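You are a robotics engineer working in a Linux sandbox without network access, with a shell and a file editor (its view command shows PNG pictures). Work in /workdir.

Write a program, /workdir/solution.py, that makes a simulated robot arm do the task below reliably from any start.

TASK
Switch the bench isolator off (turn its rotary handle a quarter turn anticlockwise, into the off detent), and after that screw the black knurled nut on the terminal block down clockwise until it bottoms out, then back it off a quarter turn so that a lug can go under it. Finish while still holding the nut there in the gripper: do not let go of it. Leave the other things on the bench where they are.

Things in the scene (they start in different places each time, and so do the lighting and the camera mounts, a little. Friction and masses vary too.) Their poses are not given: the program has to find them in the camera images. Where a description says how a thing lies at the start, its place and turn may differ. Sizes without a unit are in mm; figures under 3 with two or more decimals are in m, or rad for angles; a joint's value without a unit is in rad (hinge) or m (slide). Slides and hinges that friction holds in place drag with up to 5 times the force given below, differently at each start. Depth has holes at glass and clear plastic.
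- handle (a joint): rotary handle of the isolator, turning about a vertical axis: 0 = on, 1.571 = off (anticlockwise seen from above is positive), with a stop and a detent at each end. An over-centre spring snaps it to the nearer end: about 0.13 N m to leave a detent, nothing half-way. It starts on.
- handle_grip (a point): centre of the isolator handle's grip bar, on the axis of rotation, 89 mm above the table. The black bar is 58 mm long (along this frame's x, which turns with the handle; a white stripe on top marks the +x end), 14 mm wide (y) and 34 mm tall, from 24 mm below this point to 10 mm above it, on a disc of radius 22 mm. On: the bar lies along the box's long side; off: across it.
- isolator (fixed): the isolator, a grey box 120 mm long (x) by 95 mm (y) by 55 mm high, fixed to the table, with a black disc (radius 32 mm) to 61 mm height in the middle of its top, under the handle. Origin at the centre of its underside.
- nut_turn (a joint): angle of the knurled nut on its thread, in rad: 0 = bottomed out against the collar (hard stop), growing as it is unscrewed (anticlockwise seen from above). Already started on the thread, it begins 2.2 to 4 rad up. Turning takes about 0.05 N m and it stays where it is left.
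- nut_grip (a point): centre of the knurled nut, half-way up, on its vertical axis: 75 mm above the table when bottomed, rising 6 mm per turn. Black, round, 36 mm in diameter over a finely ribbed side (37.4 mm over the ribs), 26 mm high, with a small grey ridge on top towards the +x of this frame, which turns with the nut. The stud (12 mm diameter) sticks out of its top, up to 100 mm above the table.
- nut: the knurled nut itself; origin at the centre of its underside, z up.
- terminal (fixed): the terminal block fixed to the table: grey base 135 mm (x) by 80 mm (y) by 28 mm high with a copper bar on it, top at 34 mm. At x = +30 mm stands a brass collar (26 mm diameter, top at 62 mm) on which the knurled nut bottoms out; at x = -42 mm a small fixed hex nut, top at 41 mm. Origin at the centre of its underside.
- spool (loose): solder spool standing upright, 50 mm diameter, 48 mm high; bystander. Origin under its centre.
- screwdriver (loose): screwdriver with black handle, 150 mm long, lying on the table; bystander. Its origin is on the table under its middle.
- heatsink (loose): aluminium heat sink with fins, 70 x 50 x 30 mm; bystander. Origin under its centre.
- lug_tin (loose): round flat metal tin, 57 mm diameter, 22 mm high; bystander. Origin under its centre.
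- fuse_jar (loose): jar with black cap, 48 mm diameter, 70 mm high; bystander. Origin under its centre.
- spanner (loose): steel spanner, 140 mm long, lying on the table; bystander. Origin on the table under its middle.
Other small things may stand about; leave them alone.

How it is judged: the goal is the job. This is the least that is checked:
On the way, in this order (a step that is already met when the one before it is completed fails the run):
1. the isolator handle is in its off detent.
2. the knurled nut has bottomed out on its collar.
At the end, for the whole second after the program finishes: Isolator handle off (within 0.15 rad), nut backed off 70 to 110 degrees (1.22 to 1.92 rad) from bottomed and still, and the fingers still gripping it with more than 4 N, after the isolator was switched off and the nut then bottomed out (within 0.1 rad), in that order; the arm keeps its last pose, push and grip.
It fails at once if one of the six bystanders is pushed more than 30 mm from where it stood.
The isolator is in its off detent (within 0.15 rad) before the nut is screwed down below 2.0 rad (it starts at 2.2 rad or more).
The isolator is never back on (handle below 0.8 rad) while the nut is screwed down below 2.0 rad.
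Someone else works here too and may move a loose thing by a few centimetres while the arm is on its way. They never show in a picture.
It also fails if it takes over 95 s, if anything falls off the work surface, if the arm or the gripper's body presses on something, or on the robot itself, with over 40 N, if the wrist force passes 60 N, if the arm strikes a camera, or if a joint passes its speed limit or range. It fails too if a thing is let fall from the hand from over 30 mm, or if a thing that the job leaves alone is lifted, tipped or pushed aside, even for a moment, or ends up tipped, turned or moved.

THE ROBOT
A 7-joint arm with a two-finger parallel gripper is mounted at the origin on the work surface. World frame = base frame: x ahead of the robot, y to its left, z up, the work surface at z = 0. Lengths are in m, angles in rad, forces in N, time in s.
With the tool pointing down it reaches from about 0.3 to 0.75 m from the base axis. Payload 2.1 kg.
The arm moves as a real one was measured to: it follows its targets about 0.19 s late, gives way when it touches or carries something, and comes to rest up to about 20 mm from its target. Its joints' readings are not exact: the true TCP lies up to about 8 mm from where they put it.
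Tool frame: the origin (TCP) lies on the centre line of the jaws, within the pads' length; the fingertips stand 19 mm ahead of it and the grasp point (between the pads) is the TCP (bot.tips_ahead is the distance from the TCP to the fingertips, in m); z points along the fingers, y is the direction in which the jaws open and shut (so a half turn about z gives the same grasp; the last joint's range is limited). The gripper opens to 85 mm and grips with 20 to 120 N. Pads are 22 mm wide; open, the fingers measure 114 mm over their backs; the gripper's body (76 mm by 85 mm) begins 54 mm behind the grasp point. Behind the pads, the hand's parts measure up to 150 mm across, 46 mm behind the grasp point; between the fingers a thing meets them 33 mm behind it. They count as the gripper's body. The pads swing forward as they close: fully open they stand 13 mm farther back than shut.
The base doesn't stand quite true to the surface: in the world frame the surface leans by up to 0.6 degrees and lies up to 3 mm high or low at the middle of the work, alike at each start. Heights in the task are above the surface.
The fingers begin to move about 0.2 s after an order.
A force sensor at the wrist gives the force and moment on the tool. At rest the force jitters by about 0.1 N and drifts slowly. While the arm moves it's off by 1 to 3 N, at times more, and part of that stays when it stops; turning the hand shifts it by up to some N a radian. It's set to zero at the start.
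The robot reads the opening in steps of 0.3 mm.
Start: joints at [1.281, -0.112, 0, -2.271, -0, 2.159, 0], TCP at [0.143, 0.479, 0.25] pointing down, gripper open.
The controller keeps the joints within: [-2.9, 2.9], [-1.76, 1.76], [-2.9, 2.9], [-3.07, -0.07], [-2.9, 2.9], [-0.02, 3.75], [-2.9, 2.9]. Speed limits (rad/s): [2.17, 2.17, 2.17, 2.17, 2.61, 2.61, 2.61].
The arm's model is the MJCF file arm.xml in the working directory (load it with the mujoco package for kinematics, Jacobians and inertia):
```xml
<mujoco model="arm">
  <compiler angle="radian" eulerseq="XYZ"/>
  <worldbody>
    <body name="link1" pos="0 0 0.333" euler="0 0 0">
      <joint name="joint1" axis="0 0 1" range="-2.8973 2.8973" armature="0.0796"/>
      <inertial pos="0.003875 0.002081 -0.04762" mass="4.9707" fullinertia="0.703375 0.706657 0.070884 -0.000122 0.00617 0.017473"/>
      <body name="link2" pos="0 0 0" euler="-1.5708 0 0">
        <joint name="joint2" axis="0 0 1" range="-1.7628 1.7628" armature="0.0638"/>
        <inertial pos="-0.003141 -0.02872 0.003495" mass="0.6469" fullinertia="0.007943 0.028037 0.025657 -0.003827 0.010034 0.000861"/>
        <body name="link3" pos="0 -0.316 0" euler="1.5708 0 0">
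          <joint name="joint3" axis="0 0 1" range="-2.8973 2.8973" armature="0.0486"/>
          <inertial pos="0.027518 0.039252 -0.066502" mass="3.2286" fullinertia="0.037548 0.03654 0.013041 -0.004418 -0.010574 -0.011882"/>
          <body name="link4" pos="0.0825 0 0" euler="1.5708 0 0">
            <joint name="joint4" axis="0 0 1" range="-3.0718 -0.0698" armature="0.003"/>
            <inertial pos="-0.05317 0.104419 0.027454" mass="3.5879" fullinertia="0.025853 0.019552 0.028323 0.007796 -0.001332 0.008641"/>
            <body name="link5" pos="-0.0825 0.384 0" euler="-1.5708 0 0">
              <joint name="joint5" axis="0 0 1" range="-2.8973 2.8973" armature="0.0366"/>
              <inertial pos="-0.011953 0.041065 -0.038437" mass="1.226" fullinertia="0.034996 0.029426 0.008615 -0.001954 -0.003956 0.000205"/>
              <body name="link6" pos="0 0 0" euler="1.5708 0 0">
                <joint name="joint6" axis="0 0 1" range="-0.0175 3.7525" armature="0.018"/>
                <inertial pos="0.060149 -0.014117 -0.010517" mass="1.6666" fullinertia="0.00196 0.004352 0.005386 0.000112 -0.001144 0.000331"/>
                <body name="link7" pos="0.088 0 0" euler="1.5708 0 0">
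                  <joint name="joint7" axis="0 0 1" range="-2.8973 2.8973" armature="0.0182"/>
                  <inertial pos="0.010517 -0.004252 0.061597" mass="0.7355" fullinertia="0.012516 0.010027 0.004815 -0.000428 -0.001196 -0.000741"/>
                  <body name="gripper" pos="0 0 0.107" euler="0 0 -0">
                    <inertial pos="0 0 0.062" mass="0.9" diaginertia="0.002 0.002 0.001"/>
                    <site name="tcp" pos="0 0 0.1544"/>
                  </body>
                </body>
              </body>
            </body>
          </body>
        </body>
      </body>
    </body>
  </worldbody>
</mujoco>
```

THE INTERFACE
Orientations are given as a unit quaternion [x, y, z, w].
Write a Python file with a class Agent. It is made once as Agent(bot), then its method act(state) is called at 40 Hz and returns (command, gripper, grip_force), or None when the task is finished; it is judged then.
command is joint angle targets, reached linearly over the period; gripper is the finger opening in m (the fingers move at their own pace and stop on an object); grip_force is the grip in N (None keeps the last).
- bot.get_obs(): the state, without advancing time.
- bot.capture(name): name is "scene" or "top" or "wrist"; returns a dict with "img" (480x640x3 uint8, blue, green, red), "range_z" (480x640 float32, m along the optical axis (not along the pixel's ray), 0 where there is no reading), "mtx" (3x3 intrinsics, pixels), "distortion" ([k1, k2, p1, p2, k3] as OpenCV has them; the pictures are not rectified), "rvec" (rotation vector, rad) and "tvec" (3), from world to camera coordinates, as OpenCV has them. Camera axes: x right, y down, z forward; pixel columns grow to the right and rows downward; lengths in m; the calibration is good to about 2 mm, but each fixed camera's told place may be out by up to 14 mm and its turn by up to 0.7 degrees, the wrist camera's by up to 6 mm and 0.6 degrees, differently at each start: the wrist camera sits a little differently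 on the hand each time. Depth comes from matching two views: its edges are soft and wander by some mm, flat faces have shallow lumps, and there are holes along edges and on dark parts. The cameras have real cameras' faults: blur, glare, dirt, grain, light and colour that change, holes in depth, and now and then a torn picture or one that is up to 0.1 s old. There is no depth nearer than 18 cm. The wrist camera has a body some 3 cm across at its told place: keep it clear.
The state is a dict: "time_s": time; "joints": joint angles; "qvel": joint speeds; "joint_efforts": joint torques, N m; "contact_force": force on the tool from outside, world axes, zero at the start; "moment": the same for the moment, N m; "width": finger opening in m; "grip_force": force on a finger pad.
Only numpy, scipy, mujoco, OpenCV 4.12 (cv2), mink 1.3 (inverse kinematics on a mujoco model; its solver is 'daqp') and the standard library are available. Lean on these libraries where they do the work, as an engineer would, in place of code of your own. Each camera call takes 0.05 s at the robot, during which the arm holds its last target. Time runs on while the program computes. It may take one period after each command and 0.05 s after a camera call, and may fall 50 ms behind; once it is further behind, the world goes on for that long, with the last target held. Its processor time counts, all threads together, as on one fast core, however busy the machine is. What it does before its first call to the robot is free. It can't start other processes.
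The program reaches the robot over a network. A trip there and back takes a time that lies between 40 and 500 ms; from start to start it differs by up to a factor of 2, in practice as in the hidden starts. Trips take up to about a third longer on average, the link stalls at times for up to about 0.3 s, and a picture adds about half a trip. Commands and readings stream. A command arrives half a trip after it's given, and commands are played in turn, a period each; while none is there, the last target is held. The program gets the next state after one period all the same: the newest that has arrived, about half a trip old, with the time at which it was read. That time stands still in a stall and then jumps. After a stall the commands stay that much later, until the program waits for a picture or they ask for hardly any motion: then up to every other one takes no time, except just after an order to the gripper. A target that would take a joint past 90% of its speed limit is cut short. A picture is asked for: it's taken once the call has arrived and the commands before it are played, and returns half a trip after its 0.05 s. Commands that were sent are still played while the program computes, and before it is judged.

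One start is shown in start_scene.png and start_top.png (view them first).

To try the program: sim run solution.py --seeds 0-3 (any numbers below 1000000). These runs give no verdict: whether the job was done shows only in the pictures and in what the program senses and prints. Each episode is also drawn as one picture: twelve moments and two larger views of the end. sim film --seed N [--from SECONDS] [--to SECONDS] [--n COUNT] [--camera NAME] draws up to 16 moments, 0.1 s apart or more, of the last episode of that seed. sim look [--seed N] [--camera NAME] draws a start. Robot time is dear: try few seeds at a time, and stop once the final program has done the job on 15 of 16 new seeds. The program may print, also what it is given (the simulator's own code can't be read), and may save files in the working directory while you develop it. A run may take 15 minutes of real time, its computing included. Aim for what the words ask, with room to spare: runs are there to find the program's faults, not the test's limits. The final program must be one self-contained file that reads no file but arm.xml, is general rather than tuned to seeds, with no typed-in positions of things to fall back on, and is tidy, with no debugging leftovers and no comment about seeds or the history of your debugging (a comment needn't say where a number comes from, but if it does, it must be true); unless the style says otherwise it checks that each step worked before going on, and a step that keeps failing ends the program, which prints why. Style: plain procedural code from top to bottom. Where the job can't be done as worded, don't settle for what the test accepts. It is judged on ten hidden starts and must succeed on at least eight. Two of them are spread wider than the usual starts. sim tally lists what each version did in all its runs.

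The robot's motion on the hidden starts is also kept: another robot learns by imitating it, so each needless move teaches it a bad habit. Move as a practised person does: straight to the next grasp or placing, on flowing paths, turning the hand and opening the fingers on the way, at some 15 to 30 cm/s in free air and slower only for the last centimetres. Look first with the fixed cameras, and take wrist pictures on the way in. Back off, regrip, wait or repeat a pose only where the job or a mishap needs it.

View /workdir/start_scene.png

View /workdir/start_top.png

```bash
cd /workdir; ls -la; sim --help; sim run --help; sim look --help; sim film --help; nproc; python -V
```

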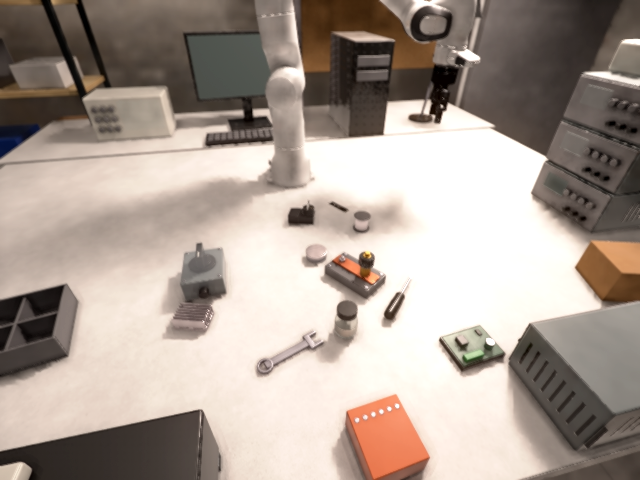

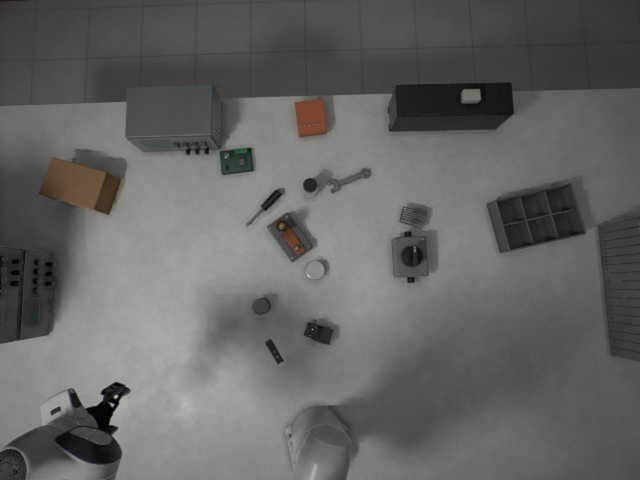

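```text
total 644
drwxr-xr-x  3 agent agent   4096 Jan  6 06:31 .
drwxr-xr-x 23 root  root    4096 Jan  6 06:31 ..
-rw-r--r--  1 agent agent   2535 Jan  1  1970 arm.xml
drwxr-xr-x  2 agent agent   4096 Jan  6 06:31 pics
-rw-r--r--  1 agent agent 308283 Jan  1  1970 start_scene.png
-rw-r--r--  1 agent agent 329261 Jan  1  1970 start_top.png
usage: sim [-h] {run,look,film,tally} ...

positional arguments:
  {run,look,film,tally}

options:
  -h, --help            show this help message and exit
usage: sim run [-h] [--seeds SEEDS] [--film] program

positional arguments:
  program

options:
  -h, --help     show this help message and exit
  --seeds SEEDS
  --film
usage: sim look [-h] [--seed SEED] [--camera CAMERA]

options:
  -h, --help       show this help message and exit
  --seed SEED
  --camera CAMERA
usage: sim film [-h] [--seed SEED] [--from START] [--to STOP] [--n N]
                [--camera CAMERA]

options:
  -h, --help       show this help message and exit
  --seed SEED
  --from START
  --to STOP
  --n N
  --camera CAMERA
4
Python 3.13.15
```

```bash
cd /workdir; sim look --seed 1; sim look --seed 2 --camera top; sim look --seed 2 --camera wrist; sim tally; ls pics; python -c "import matplotlib; print(matplotlib.__version__)"; pip list 2>/dev/null
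```

```text
picture: /workdir/pics/look_1.png
picture: /workdir/pics/look_2.png
picture: /workdir/pics/look_3.png
no runs yet
look_1.png
look_2.png
look_3.png
Traceback (most recent call last):
  File "<string>", line 1, in <module>
    import matplotlib; print(matplotlib.__version__)
    ^^^^^^^^^^^^^^^^^
ModuleNotFoundError: No module named 'matplotlib'
```

View /workdir/pics/look_1.png

View /workdir/pics/look_2.png

View /workdir/pics/look_3.png

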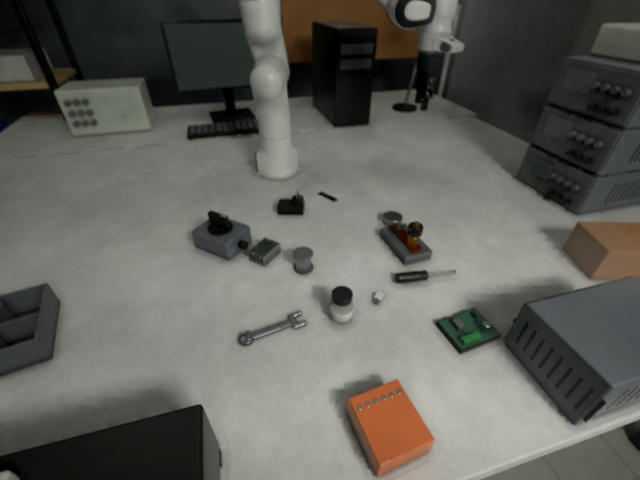

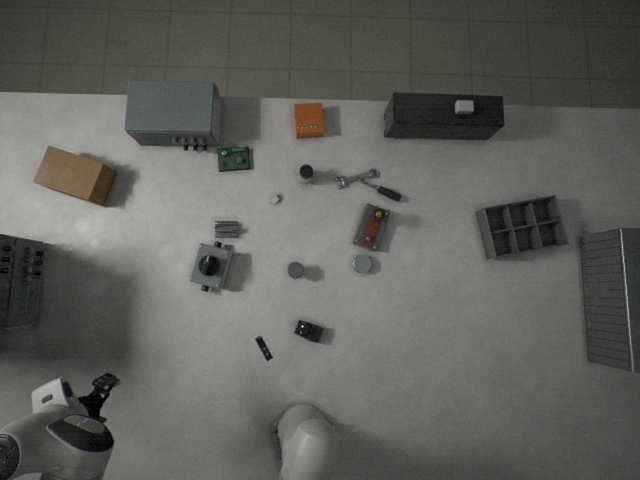

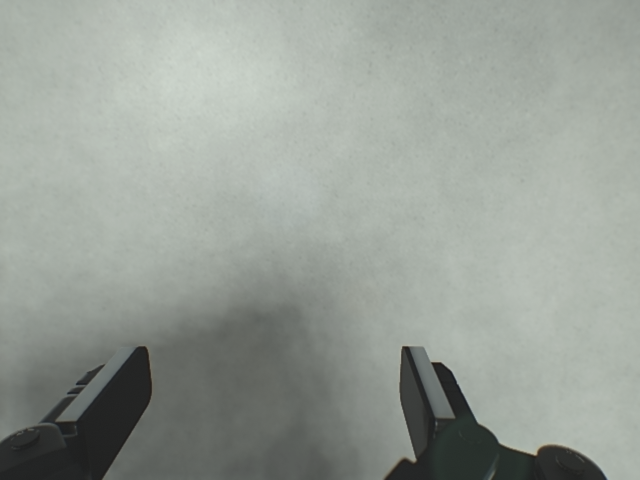

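```bash
cd /workdir; mkdir -p data; cat > probe0.py <<'E'
import numpy as np, pickle, time, os, glob
class Agent:
    def __init__(s, bot):
        s.bot=bot
        print([a for a in dir(bot) if not a.startswith('_')], bot.tips_ahead)
    def act(s, st):
        d={'st':st}
        for n in ['top','scene','wrist']:
            t=s.bot.get_obs()['time_s']
            d[n]=s.bot.capture(n)
            print(n,t,s.bot.get_obs()['time_s'])
        k=len(glob.glob('/workdir/data/s_*.pkl'))
        name='/workdir/data/s_%d.pkl'%(int(d['top']['img'].astype(np.int64).sum())%100000)
        pickle.dump(d,open(name,'wb'))
        print(name, st)
        return None
E
time sim run probe0.py --seeds 0-7; ls data
```

```text
seed 0: ran (1.82 s)
  peaks (forces smoothed over 0.04 s; joint_speed as a share of its limit): {'wrist_N': 0.09, 'joint_speed': 0.0}
  printed:
    ['IKError', 'capture', 'get_obs', 'tips_ahead'] 0.019
    top 0.0 0.1333
    scene 0.1333 0.3
    wrist 0.3 0.475
    /workdir/data/s_31221.pkl {'time_s': 0.0, 'joints': array([ 1.28098727e+00, -1.06209870e-01,  2.46707468e-05, -2.27075308e+00,
           -1.81310395e-07,  2.15920415e+00,  2.42671802e-05]), 'qvel': array([-0.00343316, -0.00117548, -0.00285765, -0.00033307,  0.00161722,
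            0.00494105,  0.00049742]), 'joint_efforts': array([-1.64002280e-01, -2.70274155e+01, -2.73281460e-01,  2.28722812e+01,
            5.73408771e-01,  2.57863416e+00, -1.36666706e-02]), 'contact_force': array([0., 0., 0.]), 'moment': array([-0.0021929 , -0.00141845, -0.00329847]), 'grip_force': 0.0, 'width': 0.085525}
seed 1: ran (1.69 s)
  peaks (forces smoothed over 0.04 s; joint_speed as a share of its limit): {'wrist_N': 0.09, 'joint_speed': 0.0}
  printed:
    ['IKError', 'capture', 'get_obs', 'tips_ahead'] 0.019
    top 0.0 0.1083
    scene 0.1083 0.2333
    wrist 0.2333 0.3667
    /workdir/data/s_6524.pkl {'time_s': 0.0, 'joints': array([ 1.28100285e+00, -1.06195590e-01,  2.94067809e-06, -2.27076859e+00,
            4.22032909e-06,  2.15924537e+00, -6.53119285e-06]), 'qvel': array([-0.0029261 ,  0.00011227,  0.00375792,  0.00266667,  0.00205249,
            0.00230901,  0.00149084]), 'joint_efforts': array([-1.62535587e-01, -2.70165019e+01, -2.68034899e-01,  2.28852726e+01,
            5.83130460e-01,  2.58282574e+00, -1.38375481e-02]), 'contact_force': array([0., 0., 0.]), 'moment': array([ 0.00325496, -0.00744721,  0.00220333]), 'grip_force': 0.0, 'width': 0.085525}
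seed 2: ran (1.66 s)
  peaks (forces smoothed over 0.04 s; joint_speed as a share of its limit): {'wrist_N': 0.09, 'joint_speed': 0.0}
  printed:
    ['IKError', 'capture', 'get_obs', 'tips_ahead'] 0.019
    top 0.0 0.0917
    scene 0.0917 0.2167
    wrist 0.2167 0.3333
    /workdir/data/s_89944.pkl {'time_s': 0.0, 'joints': array([ 1.28102382e+00, -1.06195056e-01,  1.29621987e-05, -2.27075454e+00,
           -1.27321894e-05,  2.15925787e+00,  3.85307947e-06]), 'qvel': array([ 0.0021959 ,  0.00149576,  0.00209209, -0.00286099,  0.00162444,
            0.00053973,  0.00041898]), 'joint_efforts': array([-1.64199166e-01, -2.70265194e+01, -2.84346124e-01,  2.28721621e+01,
            5.76398666e-01,  2.57937485e+00, -2.54714449e-02]), 'contact_force': array([0., 0., 0.]), 'moment': array([ 0.00081975,  0.0042767 , -0.00232925]), 'grip_force': 0.0, 'width': 0.085525}
seed 3: ran (1.74 s)
  peaks (forces smoothed over 0.04 s; joint_speed as a share of its limit): {'wrist_N': 0.09, 'joint_speed': 0.0}
  printed:
    ['IKError', 'capture', 'get_obs', 'tips_ahead'] 0.019
    top 0.0 0.1083
    scene 0.1083 0.2583
    wrist 0.2583 0.4083
    /workdir/data/s_27.pkl {'time_s': 0.0, 'joints': array([ 1.28100871e+00, -1.06197860e-01, -2.60071303e-06, -2.27075631e+00,
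            2.51916475e-05,  2.15923716e+00,  8.76643361e-06]), 'qvel': array([ 3.85905175e-04,  2.18011734e-03, -6.70214464e-04, -2.05364990e-03,
           -5.55034905e-05, -2.43283899e-03, -3.32069371e-05]), 'joint_efforts': array([-1.53119026e-01, -2.70218589e+01, -2.78648258e-01,  2.28621953e+01,
            5.76114933e-01,  2.58570937e+00, -1.15598350e-02]), 'contact_force': array([0., 0., 0.]), 'moment': array([-0.00216632, -0.00301158, -0.00460522]), 'grip_force': 0.0, 'width': 0.085525}
seed 4: ran (1.72 s)
  peaks (forces smoothed over 0.04 s; joint_speed as a share of its limit): {'wrist_N': 0.09, 'joint_speed': 0.0}
  printed:
    ['IKError', 'capture', 'get_obs', 'tips_ahead'] 0.019
    top 0.0 0.1167
    scene 0.1167 0.2583
    wrist 0.2583 0.4
    /workdir/data/s_63532.pkl {'time_s': 0.0, 'joints': array([ 1.28100652e+00, -1.06194934e-01,  8.56219169e-06, -2.27074381e+00,
            7.47066539e-06,  2.15923610e+00, -2.50467422e-05]), 'qvel': array([-9.68202073e-04, -1.27922597e-03, -1.57782336e-03,  4.84714229e-04,
            1.27439118e-03, -1.01762010e-03, -4.21974390e-05]), 'joint_efforts': array([ -0.16028263, -27.03535177,  -0.28263644,  22.87416356,
             0.5711502 ,   2.59374237,  -0.02811526]), 'contact_force': array([0., 0., 0.]), 'moment': array([ 0.00855382, -0.00614371,  0.00918583]), 'grip_force': 0.0, 'width': 0.085525}
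seed 5: ran (1.77 s)
  peaks (forces smoothed over 0.04 s; joint_speed as a share of its limit): {'wrist_N': 0.09, 'joint_speed': 0.0}
  printed:
    ['IKError', 'capture', 'get_obs', 'tips_ahead'] 0.019
    top 0.0 0.125
    scene 0.125 0.2833
    wrist 0.2833 0.4417
    /workdir/data/s_79450.pkl {'time_s': 0.0, 'joints': array([ 1.28100988e+00, -1.06211456e-01,  4.51061238e-06, -2.27078007e+00,
            1.04306578e-05,  2.15921652e+00, -2.97660923e-05]), 'qvel': array([-0.00166641, -0.00281311,  0.00106852, -0.00038713,  0.00147293,
           -0.00469635, -0.00205261]), 'joint_efforts': array([-1.55730603e-01, -2.70380025e+01, -2.72633959e-01,  2.28571718e+01,
            5.69180821e-01,  2.57666447e+00, -9.21299912e-03]), 'contact_force': array([0., 0., 0.]), 'moment': array([-0.0007229 ,  0.00193496,  0.00310177]), 'grip_force': 0.0, 'width': 0.085525}
seed 6: ran (1.66 s)
  peaks (forces smoothed over 0.04 s; joint_speed as a share of its limit): {'wrist_N': 0.09, 'joint_speed': 0.0}
  printed:
    ['IKError', 'capture', 'get_obs', 'tips_ahead'] 0.019
    top 0.0 0.0917
    scene 0.0917 0.2167
    wrist 0.2167 0.3333
    /workdir/data/s_12403.pkl {'time_s': 0.0, 'joints': array([ 1.28098587e+00, -1.06214015e-01,  3.94781041e-06, -2.27076299e+00,
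           -1.79104698e-05,  2.15925518e+00, -2.80653000e-06]), 'qvel': array([ 0.00026294, -0.00155068, -0.00109245,  0.0007412 ,  0.00065025,
           -0.00122947,  0.00028618]), 'joint_efforts': array([-1.51027379e-01, -2.70170675e+01, -2.72815705e-01,  2.28742390e+01,
            5.64358384e-01,  2.58496901e+00, -2.14572046e-02]), 'contact_force': array([0., 0., 0.]), 'moment': array([0.0037632 , 0.00136947, 0.0017454 ]), 'grip_force': 0.0, 'width': 0.085525}
seed 7: ran (1.73 s)
  peaks (forces smoothed over 0.04 s; joint_speed as a share of its limit): {'wrist_N': 0.09, 'joint_speed': 0.0}
  printed:
    ['IKError', 'capture', 'get_obs', 'tips_ahead'] 0.019
    top 0.0 0.1083
    scene 0.1083 0.2583
    wrist 0.2583 0.4083
    /workdir/data/s_95197.pkl {'time_s': 0.0, 'joints': array([ 1.28099158e+00, -1.06194402e-01,  6.27821965e-07, -2.27078605e+00,
            7.59627467e-06,  2.15922156e+00, -3.62556466e-06]), 'qvel': array([ 0.00019132,  0.00056497,  0.00285964, -0.00232032,  0.00122227,
            0.00103354, -0.0013407 ]), 'joint_efforts': array([-1.41608674e-01, -2.70340869e+01, -2.90966691e-01,  2.28843383e+01,
            5.70347776e-01,  2.56690093e+00, -1.28645448e-02]), 'contact_force': array([0., 0., 0.]), 'moment': array([-0.00459364,  0.00307629,  0.00833387]), 'grip_force': 0.0, 'width': 0.085525}
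8 run
s_12403.pkl
s_27.pkl
s_31221.pkl
s_63532.pkl
s_6524.pkl
s_79450.pkl
s_89944.pkl
s_95197.pkl

real	0m11.819s
user	0m0.023s
sys	0m0.004s
```

```bash
cd /workdir; i=0; for k in 31221 6524 89944 27 63532 79450 12403 95197; do mv data/s_$k.pkl data/st$i.pkl; i=$((i+1)); done
cat > v0.py <<'E'
import numpy as np, pickle, cv2, mujoco
np.set_printoptions(precision=4,suppress=True,linewidth=160)
m=mujoco.MjModel.from_xml_path('arm.xml'); dd=mujoco.MjData(m)
def cloud(c):
    u,v=np.meshgrid(np.arange(640.),np.arange(480.))
    n=cv2.undistortPoints(np.stack([u,v],-1).reshape(-1,1,2),c['mtx'],np.array(c['distortion'])).reshape(480,640,2)
    z=c['range_z']; P=np.dstack([n*z[...,None],z]); R=cv2.Rodrigues(np.array(c['rvec']))[0]
    return (P-np.array(c['tvec']).ravel())@R
rows=[]
for i in range(8):
    d=pickle.load(open(f'data/st{i}.pkl','rb'))
    dd.qpos[:]=d['st']['joints']; mujoco.mj_forward(m,dd)
    p=dd.site_xpos[0]; Rt=dd.site_xmat[0].reshape(3,3)
    row=[]
    for n in ['top','scene','wrist']:
        c=d[n]; R=cv2.Rodrigues(np.array(c['rvec']))[0]; pos=-R.T@np.array(c['tvec']).ravel()
        if i<3: print(i,n,c.keys(),pos,c['mtx'].ravel()[[0,4,2,5]],c['distortion'])
        if n=='wrist': print(' wrist in tool',Rt.T@(pos-p),(Rt.T@R.T).ravel())
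        W=cloud(c); h=W[...,2]; ok=c['range_z']>0
        if n=='wrist': print(np.percentile(h[ok],[5,50,95]),ok.mean())
        im=cv2.applyColorMap(np.clip((h+.02)/.13*255,0,255).astype(np.uint8),cv2.COLORMAP_TURBO); im[~ok]=0
        if n=='top': row+= [cv2.resize(x[130:350,170:470],None,fx=1.6,fy=1.6) for x in (c['img'],im)]
        if n=='scene': row+= [cv2.resize(x[160:380,160:460],None,fx=1.6,fy=1.6) for x in (c['img'],im)]
    rows.append(np.hstack(row))
print(p,Rt)
cv2.imwrite('pics/a.png',np.vstack(rows[:4]));cv2.imwrite('pics/b.png',np.vstack(rows[4:]))
E
python v0.py
```

View /workdir/pics/a.png

View /workdir/pics/b.png

```text
0 top dict_keys(['img', 'range_z', 'mtx', 'distortion', 'rvec', 'tvec']) [ 0.4285 -0.0136  1.2135] [393.66 392.64 311.07 241.75] [-0.0514  0.0538 -0.0002  0.0007 -0.0175]
0 scene dict_keys(['img', 'range_z', 'mtx', 'distortion', 'rvec', 'tvec']) [ 1.1523 -0.1515  0.5868] [330.2667 330.2667 319.5    239.5   ] [-0.0033  0.0014  0.      0.      0.    ]
0 wrist dict_keys(['img', 'range_z', 'mtx', 'distortion', 'rvec', 'tvec']) [0.1037 0.4066 0.3719] [427.18 427.18 321.37 251.75] [0.1505 0.     0.     0.     0.    ]
 wrist in tool [-0.081  -0.0168 -0.1239] [-0.0007  0.9491  0.3149 -1.     -0.0008  0.0001  0.0003 -0.3149  0.9491]
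[0.0013 0.0053 0.0104] 0.7174348958333333
1 top dict_keys(['img', 'range_z', 'mtx', 'distortion', 'rvec', 'tvec']) [ 0.4012 -0.0001  1.2284] [393.66 392.64 311.07 241.75] [-0.0514  0.0538 -0.0002  0.0007 -0.0175]
1 scene dict_keys(['img', 'range_z', 'mtx', 'distortion', 'rvec', 'tvec']) [ 1.1583 -0.1705  0.5407] [330.2667 330.2667 319.5    239.5   ] [-0.0033  0.0014  0.      0.      0.    ]
1 wrist dict_keys(['img', 'range_z', 'mtx', 'distortion', 'rvec', 'tvec']) [0.1037 0.4066 0.3719] [427.18 427.18 321.37 251.75] [0.1505 0.     0.     0.     0.    ]
 wrist in tool [-0.081  -0.0168 -0.1239] [-0.0007  0.9491  0.3149 -1.     -0.0007  0.0001  0.0003 -0.3149  0.9491]
[0.0012 0.0046 0.009 ] 0.8299153645833334
2 top dict_keys(['img', 'range_z', 'mtx', 'distortion', 'rvec', 'tvec']) [0.4197 0.013  1.2426] [393.66 392.64 311.07 241.75] [-0.0514  0.0538 -0.0002  0.0007 -0.0175]
2 scene dict_keys(['img', 'range_z', 'mtx', 'distortion', 'rvec', 'tvec']) [ 1.1689 -0.1388  0.5646] [330.2667 330.2667 319.5    239.5   ] [-0.0033  0.0014  0.      0.      0.    ]
2 wrist dict_keys(['img', 'range_z', 'mtx', 'distortion', 'rvec', 'tvec']) [0.1037 0.4066 0.3719] [427.18 427.18 321.37 251.75] [0.1505 0.     0.     0.     0.    ]
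 wrist in tool [-0.081  -0.0168 -0.1239] [-0.0007  0.9491  0.3149 -1.     -0.0007  0.0001  0.0003 -0.3149  0.9491]
[0.0007 0.0037 0.0079] 0.8311393229166667
 wrist in tool [-0.081  -0.0168 -0.1239] [-0.0007  0.9491  0.3149 -1.     -0.0008  0.0001  0.0003 -0.3149  0.9491]
[0.0036 0.0072 0.0117] 0.8112174479166666
 wrist in tool [-0.081  -0.0168 -0.1239] [-0.0007  0.9491  0.3149 -1.     -0.0007  0.0001  0.0003 -0.3149  0.9491]
[-0.002   0.0013  0.0054] 0.7783658854166666
 wrist in tool [-0.081  -0.0168 -0.1239] [-0.0007  0.9491  0.315  -1.     -0.0007  0.0001  0.0003 -0.315   0.9491]
[-0.0011  0.0016  0.0051] 0.7625813802083333
 wrist in tool [-0.081  -0.0168 -0.1239] [-0.0007  0.9491  0.3149 -1.     -0.0007  0.      0.0003 -0.3149  0.9491]
[0.0055 0.009  0.0135] 0.813203125
 wrist in tool [-0.081  -0.0168 -0.1239] [-0.0007  0.9491  0.315  -1.     -0.0008  0.0001  0.0003 -0.315   0.9491]
[0.002  0.0056 0.0107] 0.8118424479166667
[0.1428 0.4787 0.2476] [[ 0.2858  0.9583 -0.0015]
 [ 0.9583 -0.2858 -0.0051]
 [-0.0054 -0.     -1.    ]]
```

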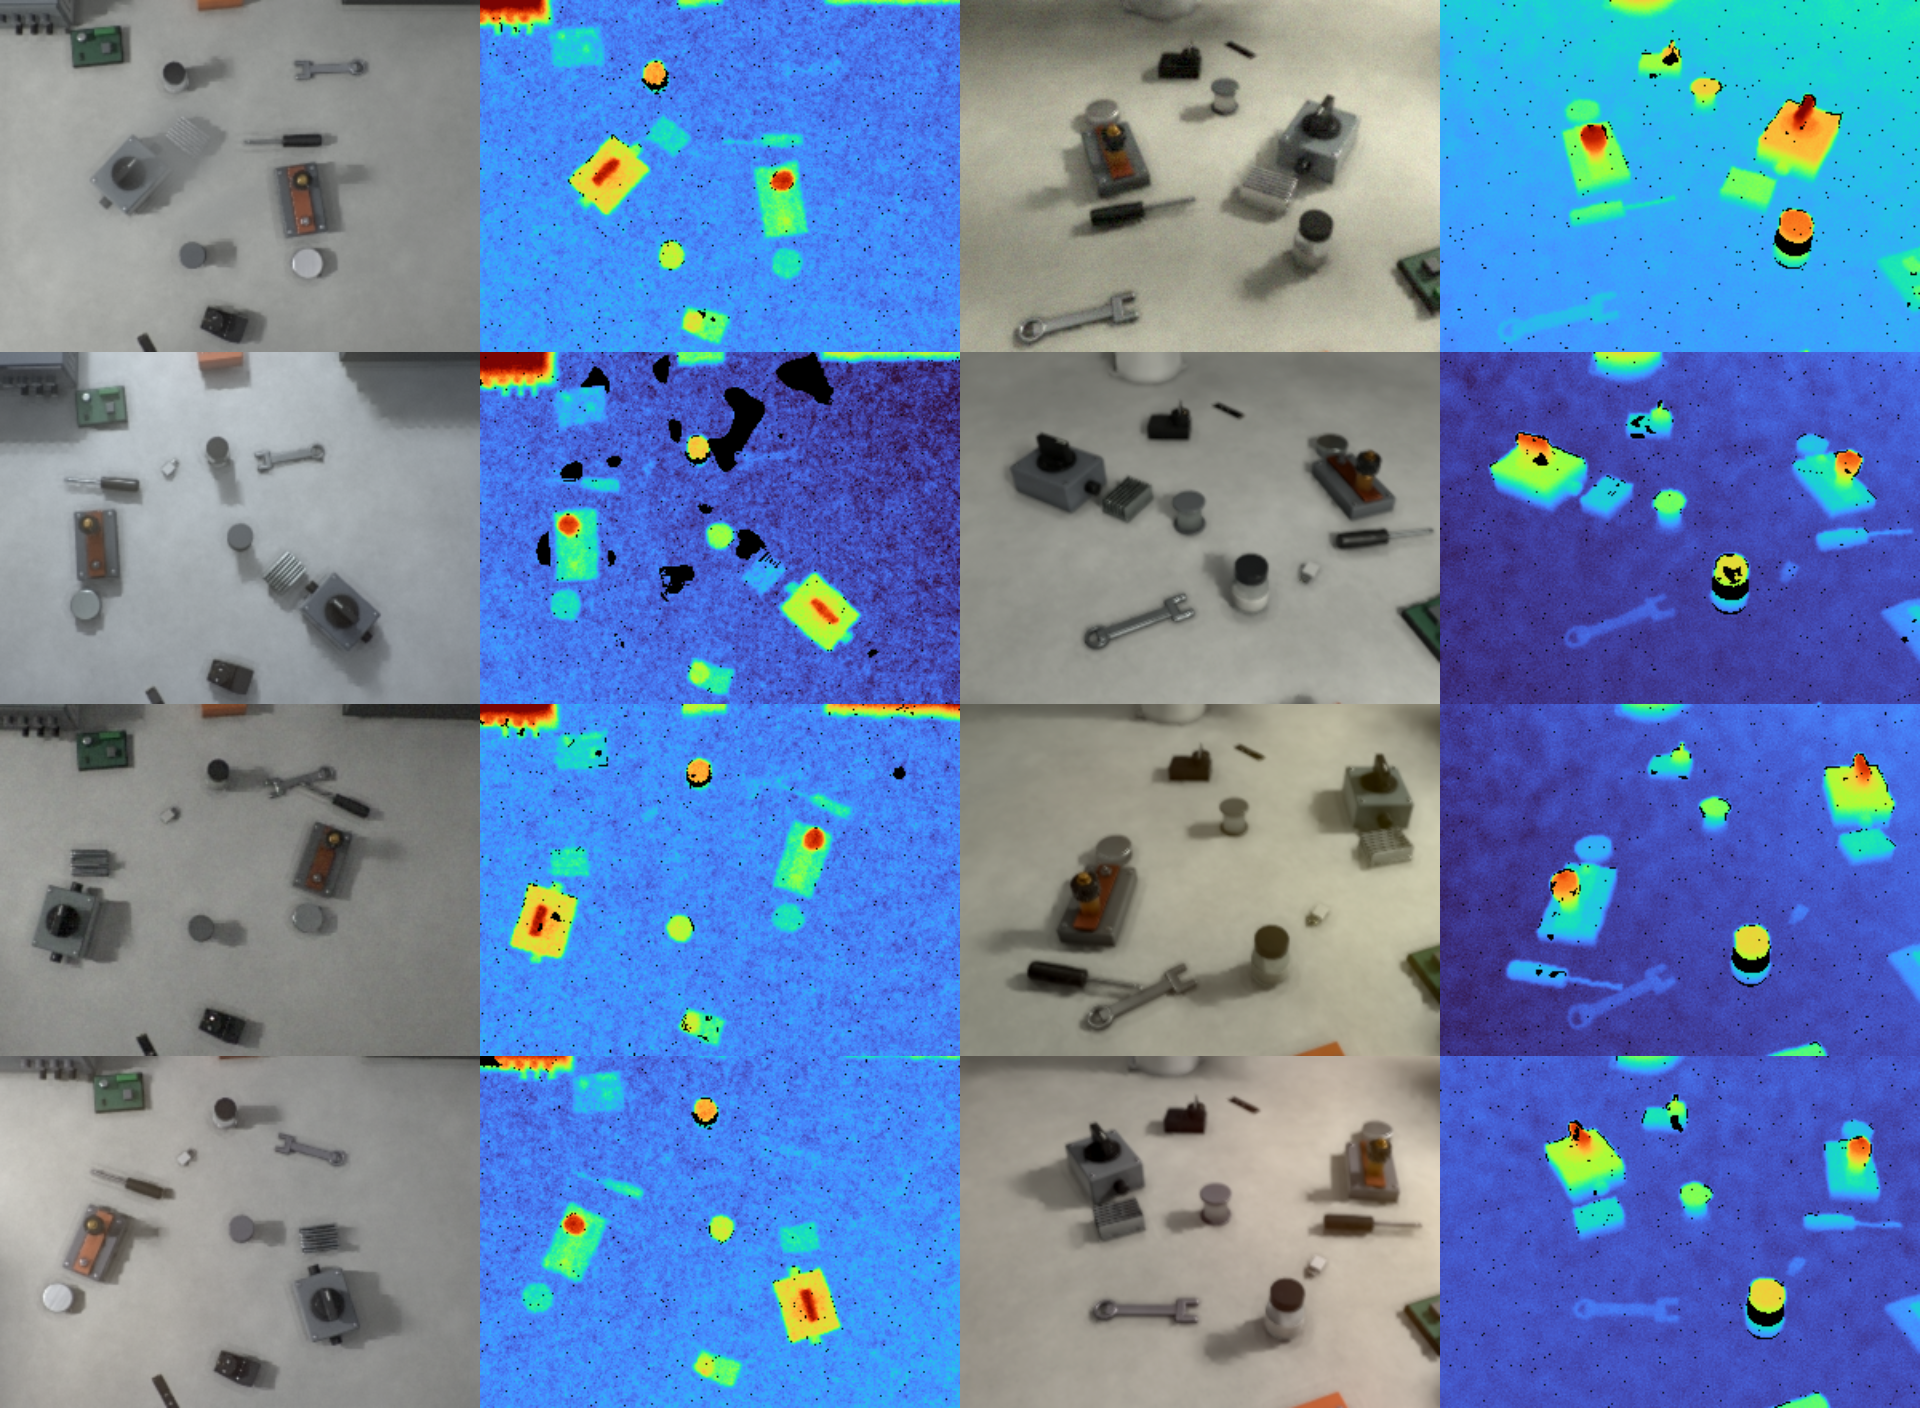

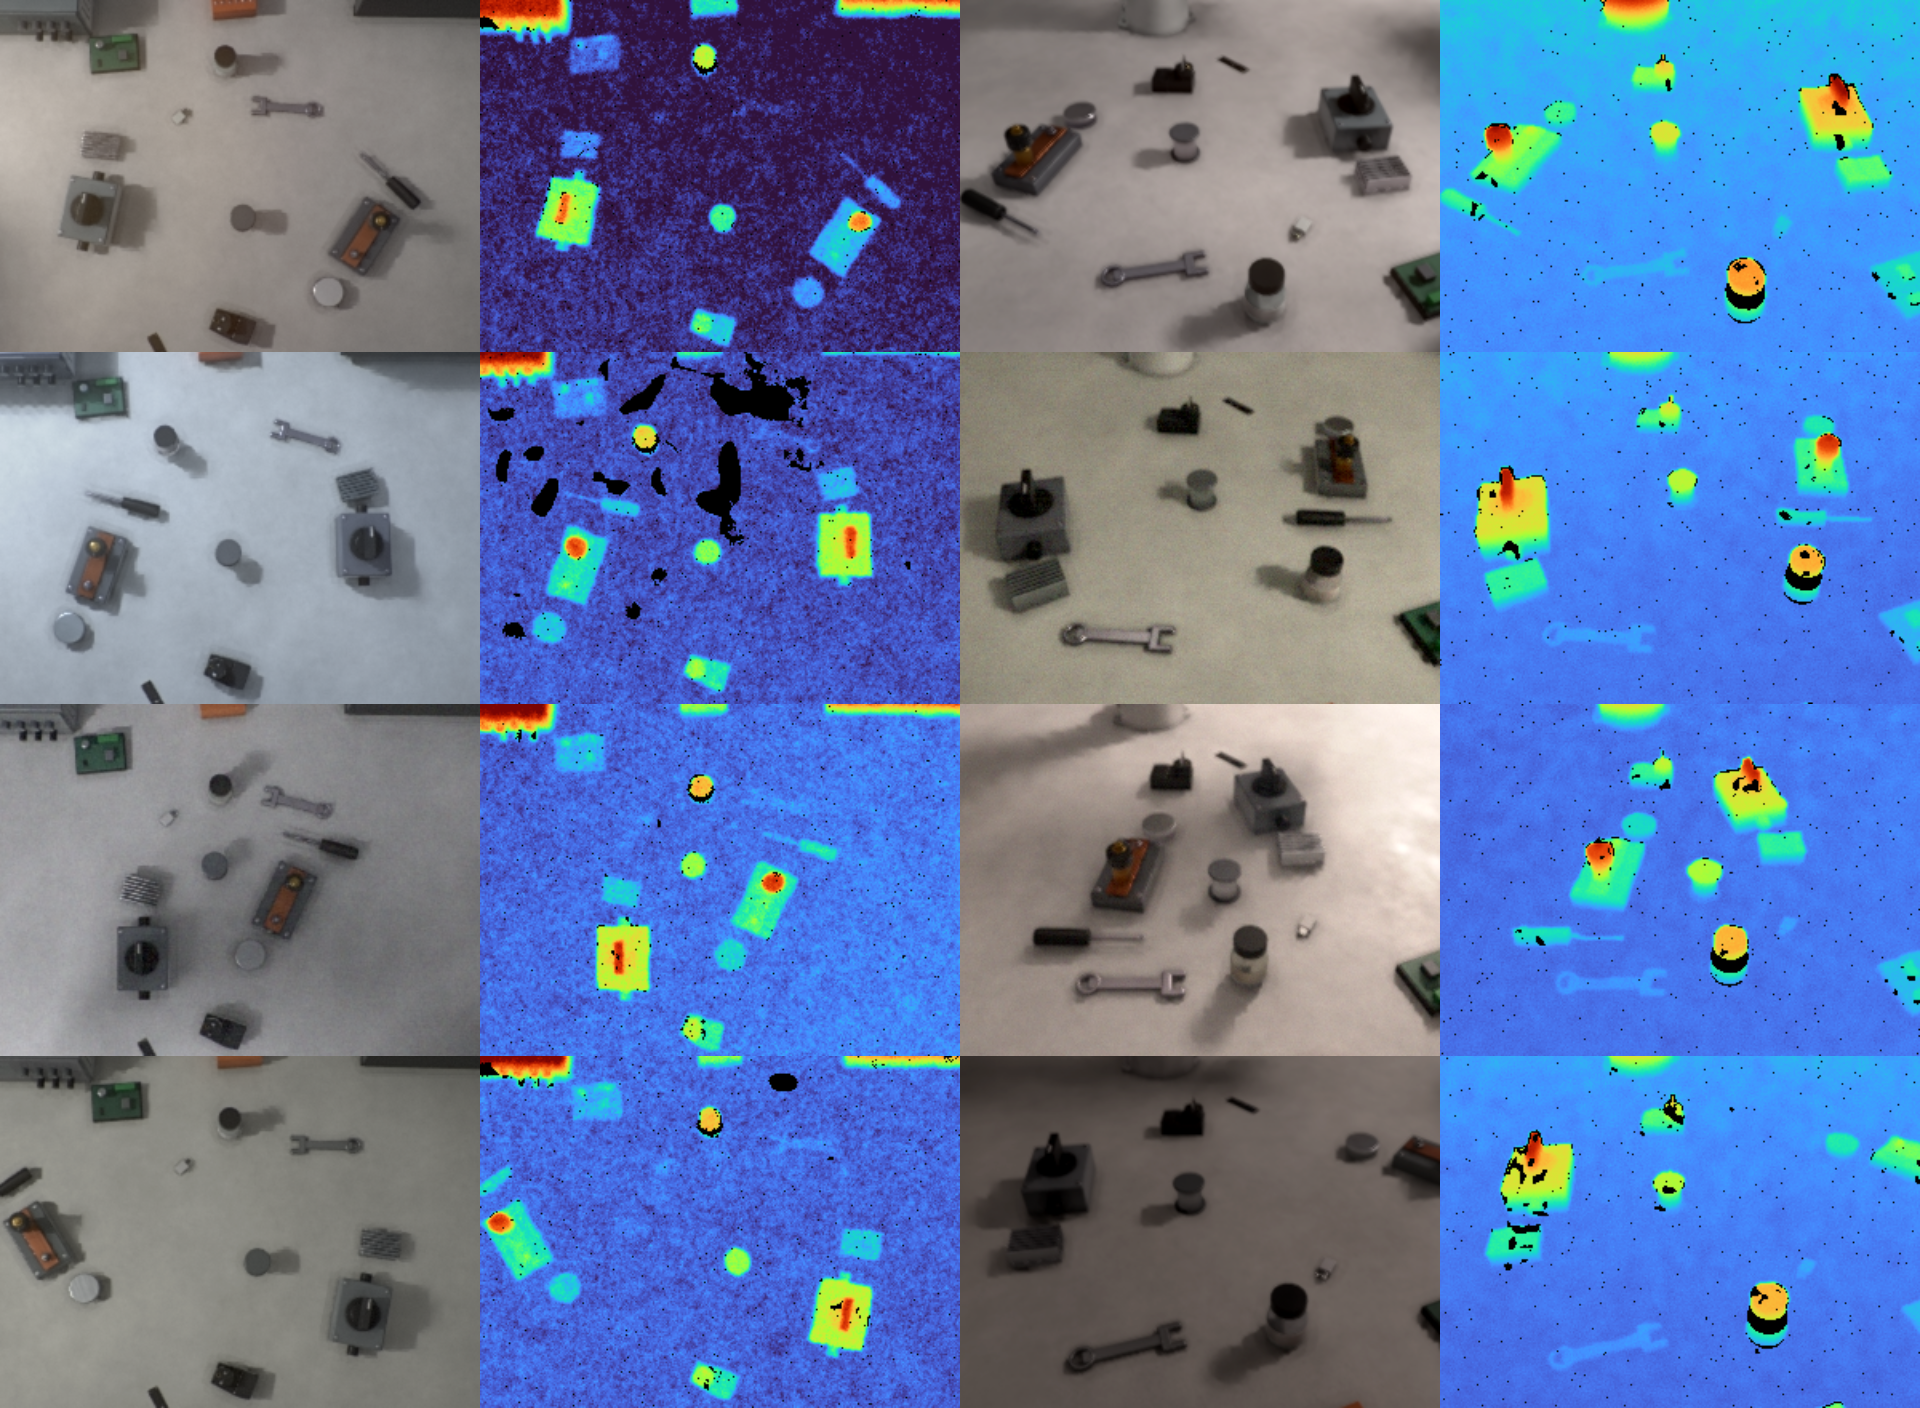

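```bash
cd /workdir; cat > per.py <<'E'
import numpy as np, cv2
from scipy.spatial.transform import Rotation

def cloud(shot, step=1):
    v, u = np.nonzero(shot["range_z"][::step, ::step] > 0)
    v, u = v * step, u * step
    pix = np.stack([u, v], 1).astype(np.float32)
    rays = cv2.undistortPoints(pix[:, None], np.asarray(shot["mtx"]), np.asarray(shot["distortion"]))[:, 0]
    z = shot["range_z"][v, u]
    rot = cv2.Rodrigues(np.asarray(shot["rvec"], float))[0]
    return (np.column_stack([rays * z[:, None], z]) - np.ravel(shot["tvec"])) @ rot

def fit_table(p):
    p = p[np.abs(p[:, 2]) < 0.05]
    p = p[::max(1, len(p)//4000)]
    a = np.column_stack([p[:, :2], np.ones(len(p))])
    plane = np.array([0, 0, np.median(p[:, 2])])
    for band in (0.02, 0.01, 0.006, 0.004):
        near = np.abs(p[:, 2] - a @ plane) < band
        plane = np.linalg.lstsq(a[near], p[near, 2], rcond=None)[0]
    return plane

def iso_h(x, y):
    h = 0.055 * ((abs(x) < 0.060) & (abs(y) < 0.0475))
    h[np.hypot(x, y) < 0.032] = 0.062
    h[(abs(x) < 0.029) & (abs(y) < 0.007)] = 0.099
    return h
def term_h(x, y):
    h = 0.030 * ((abs(x + 0.030) < 0.0675) & (abs(y) < 0.040))
    h[np.hypot(x, y) < 0.0185] = 0.092
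    return h
CELL=0.004
def hmap(p, lo, shape, cell):
    ij = np.floor((p[:, :2] - lo) / cell).astype(int)
    ok = np.all((ij >= 0) & (ij < shape), axis=1)
    h = np.full(shape, -1, np.float32)
    np.maximum.at(h, tuple(ij[ok].T), p[ok, 2].astype(np.float32))
    return h
def search(h, model, yaws):
    seen = (h > -1).astype(np.float32); h = np.clip(h, 0, 0.12) * seen
    g = np.arange(-28, 29) * CELL
    X, Y = np.meshgrid(g, g, indexing='ij')
    best = []
    for yaw in yaws:
        c, s = np.cos(yaw), np.sin(yaw)
        t = model(c * X + s * Y, c * Y - s * X).astype(np.float32)
        m = cv2.dilate((t > 0).astype(np.float32), cv2.getStructuringElement(cv2.MORPH_ELLIPSE,(7, 7)))
        cc = lambda a, b: cv2.matchTemplate(a, b, cv2.TM_CCORR)
        tt = cc(seen, t * t)
        err = (cc(h * h, m) - 2 * cc(h, t) + 0.75*tt + 0.25*(t*t).sum()) / (t*t).sum()
        i, j = np.unravel_index(err.argmin(), err.shape)
        e2=err.copy(); e2[max(0,i-20):i+20,max(0,j-20):j+20]=9
        best.append((err[i, j], i + 28.5, j + 28.5, yaw, e2.min()))
    return min(best), min(b[4] for b in best)
def find(shot):
    p = cloud(shot)
    lo = np.array([0.12, -0.62]); shape=(200, 310)
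    p = p[(p[:,0]>0.12)&(p[:,0]<0.92)&(abs(p[:,1])<0.62)]
    pl = fit_table(p); p[:, 2] -= p[:, :2] @ pl[:2] + pl[2]
    h = hmap(p, lo, shape, CELL)
    out=[]
    for model, yaws in ((iso_h, np.arange(18) * np.pi / 18), (term_h, np.arange(24) * np.pi / 12)):
        (e, i, j, yaw,_),e2 = search(h, model, yaws)
        out.append(np.array([*(lo + CELL * np.array([i, j])), yaw, e,e2]))
    return out,pl
if __name__=='__main__':
    import pickle,time
    np.set_printoptions(precision=3,suppress=True,linewidth=160)
    cv2.setNumThreads(1)
    for i in range(8):
        d=pickle.load(open(f'data/st{i}.pkl','rb'))
        for n in ('top','scene'):
            t=time.process_time(); o,pl=find(d[n]); print(i,n,*o,pl,round(time.process_time()-t,3))
E
python per.py
```

```text
0 top [0.578 0.166 2.443 0.073 0.303] [ 0.558 -0.15   0.262  0.107  0.398] [-0.008  0.004  0.007] 0.462
0 scene [0.57  0.162 2.443 0.108 0.283] [ 0.55  -0.154  0.     0.163  0.303] [-0.013  0.011  0.019] 0.433
1 top [ 0.398 -0.202  0.873  0.087  0.284] [0.566 0.262 0.    0.104 0.297] [-0.009  0.012 -0.001] 0.422
1 scene [ 0.414 -0.222  0.873  0.144  0.256] [0.582 0.242 0.    0.188 0.285] [-0.003  0.008 -0.009] 0.43
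2 top [0.494 0.294 2.967 0.099 0.305] [ 0.654 -0.21   6.021  0.105  0.391] [-0.     0.005  0.003] 0.489
2 scene [0.478 0.298 2.967 0.144 0.258] [ 0.638 -0.206  6.021  0.156  0.289] [-0.005  0.013 -0.007] 0.366
3 top [ 0.414 -0.186  0.349  0.077  0.301] [0.554 0.25  5.76  0.12  0.391] [-0.008 -0.006  0.007] 0.424
3 scene [ 0.422 -0.174  0.349  0.134  0.282] [0.554 0.262 6.021 0.156 0.29 ] [-0.003 -0.002 -0.007] 0.425
4 top [0.498 0.274 2.967 0.088 0.306] [ 0.478 -0.278  5.76   0.096  0.389] [-0.009  0.003 -0.012] 0.436
4 scene [0.502 0.266 2.967 0.122 0.256] [ 0.486 -0.278  5.76   0.173  0.306] [-0.011  0.003  0.013] 0.413
5 top [ 0.522 -0.274  0.     0.114  0.3  ] [0.522 0.226 6.021 0.105 0.32 ] [-0.006  0.003 -0.005] 0.421
5 scene [ 0.534 -0.278  0.     0.101  0.271] [0.526 0.222 6.021 0.167 0.278] [-0.01  -0.003  0.007] 0.417
6 top [0.422 0.134 0.    0.092 0.325] [ 0.562 -0.142  5.76   0.106  0.403] [-0.004 -0.007  0.   ] 0.405
6 scene [0.43  0.138 0.    0.151 0.261] [ 0.57  -0.138  5.76   0.144  0.3  ] [-0.     0.004 -0.001] 0.415
7 top [ 0.418 -0.246  2.967  0.081  0.294] [0.566 0.39  0.524 0.111 0.396] [ 0.003  0.001 -0.006] 0.416
7 scene [ 0.418 -0.234  2.967  0.138  0.271] [0.57  0.398 0.524 0.157 0.304] [-0.012  0.006  0.007] 0.416
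```

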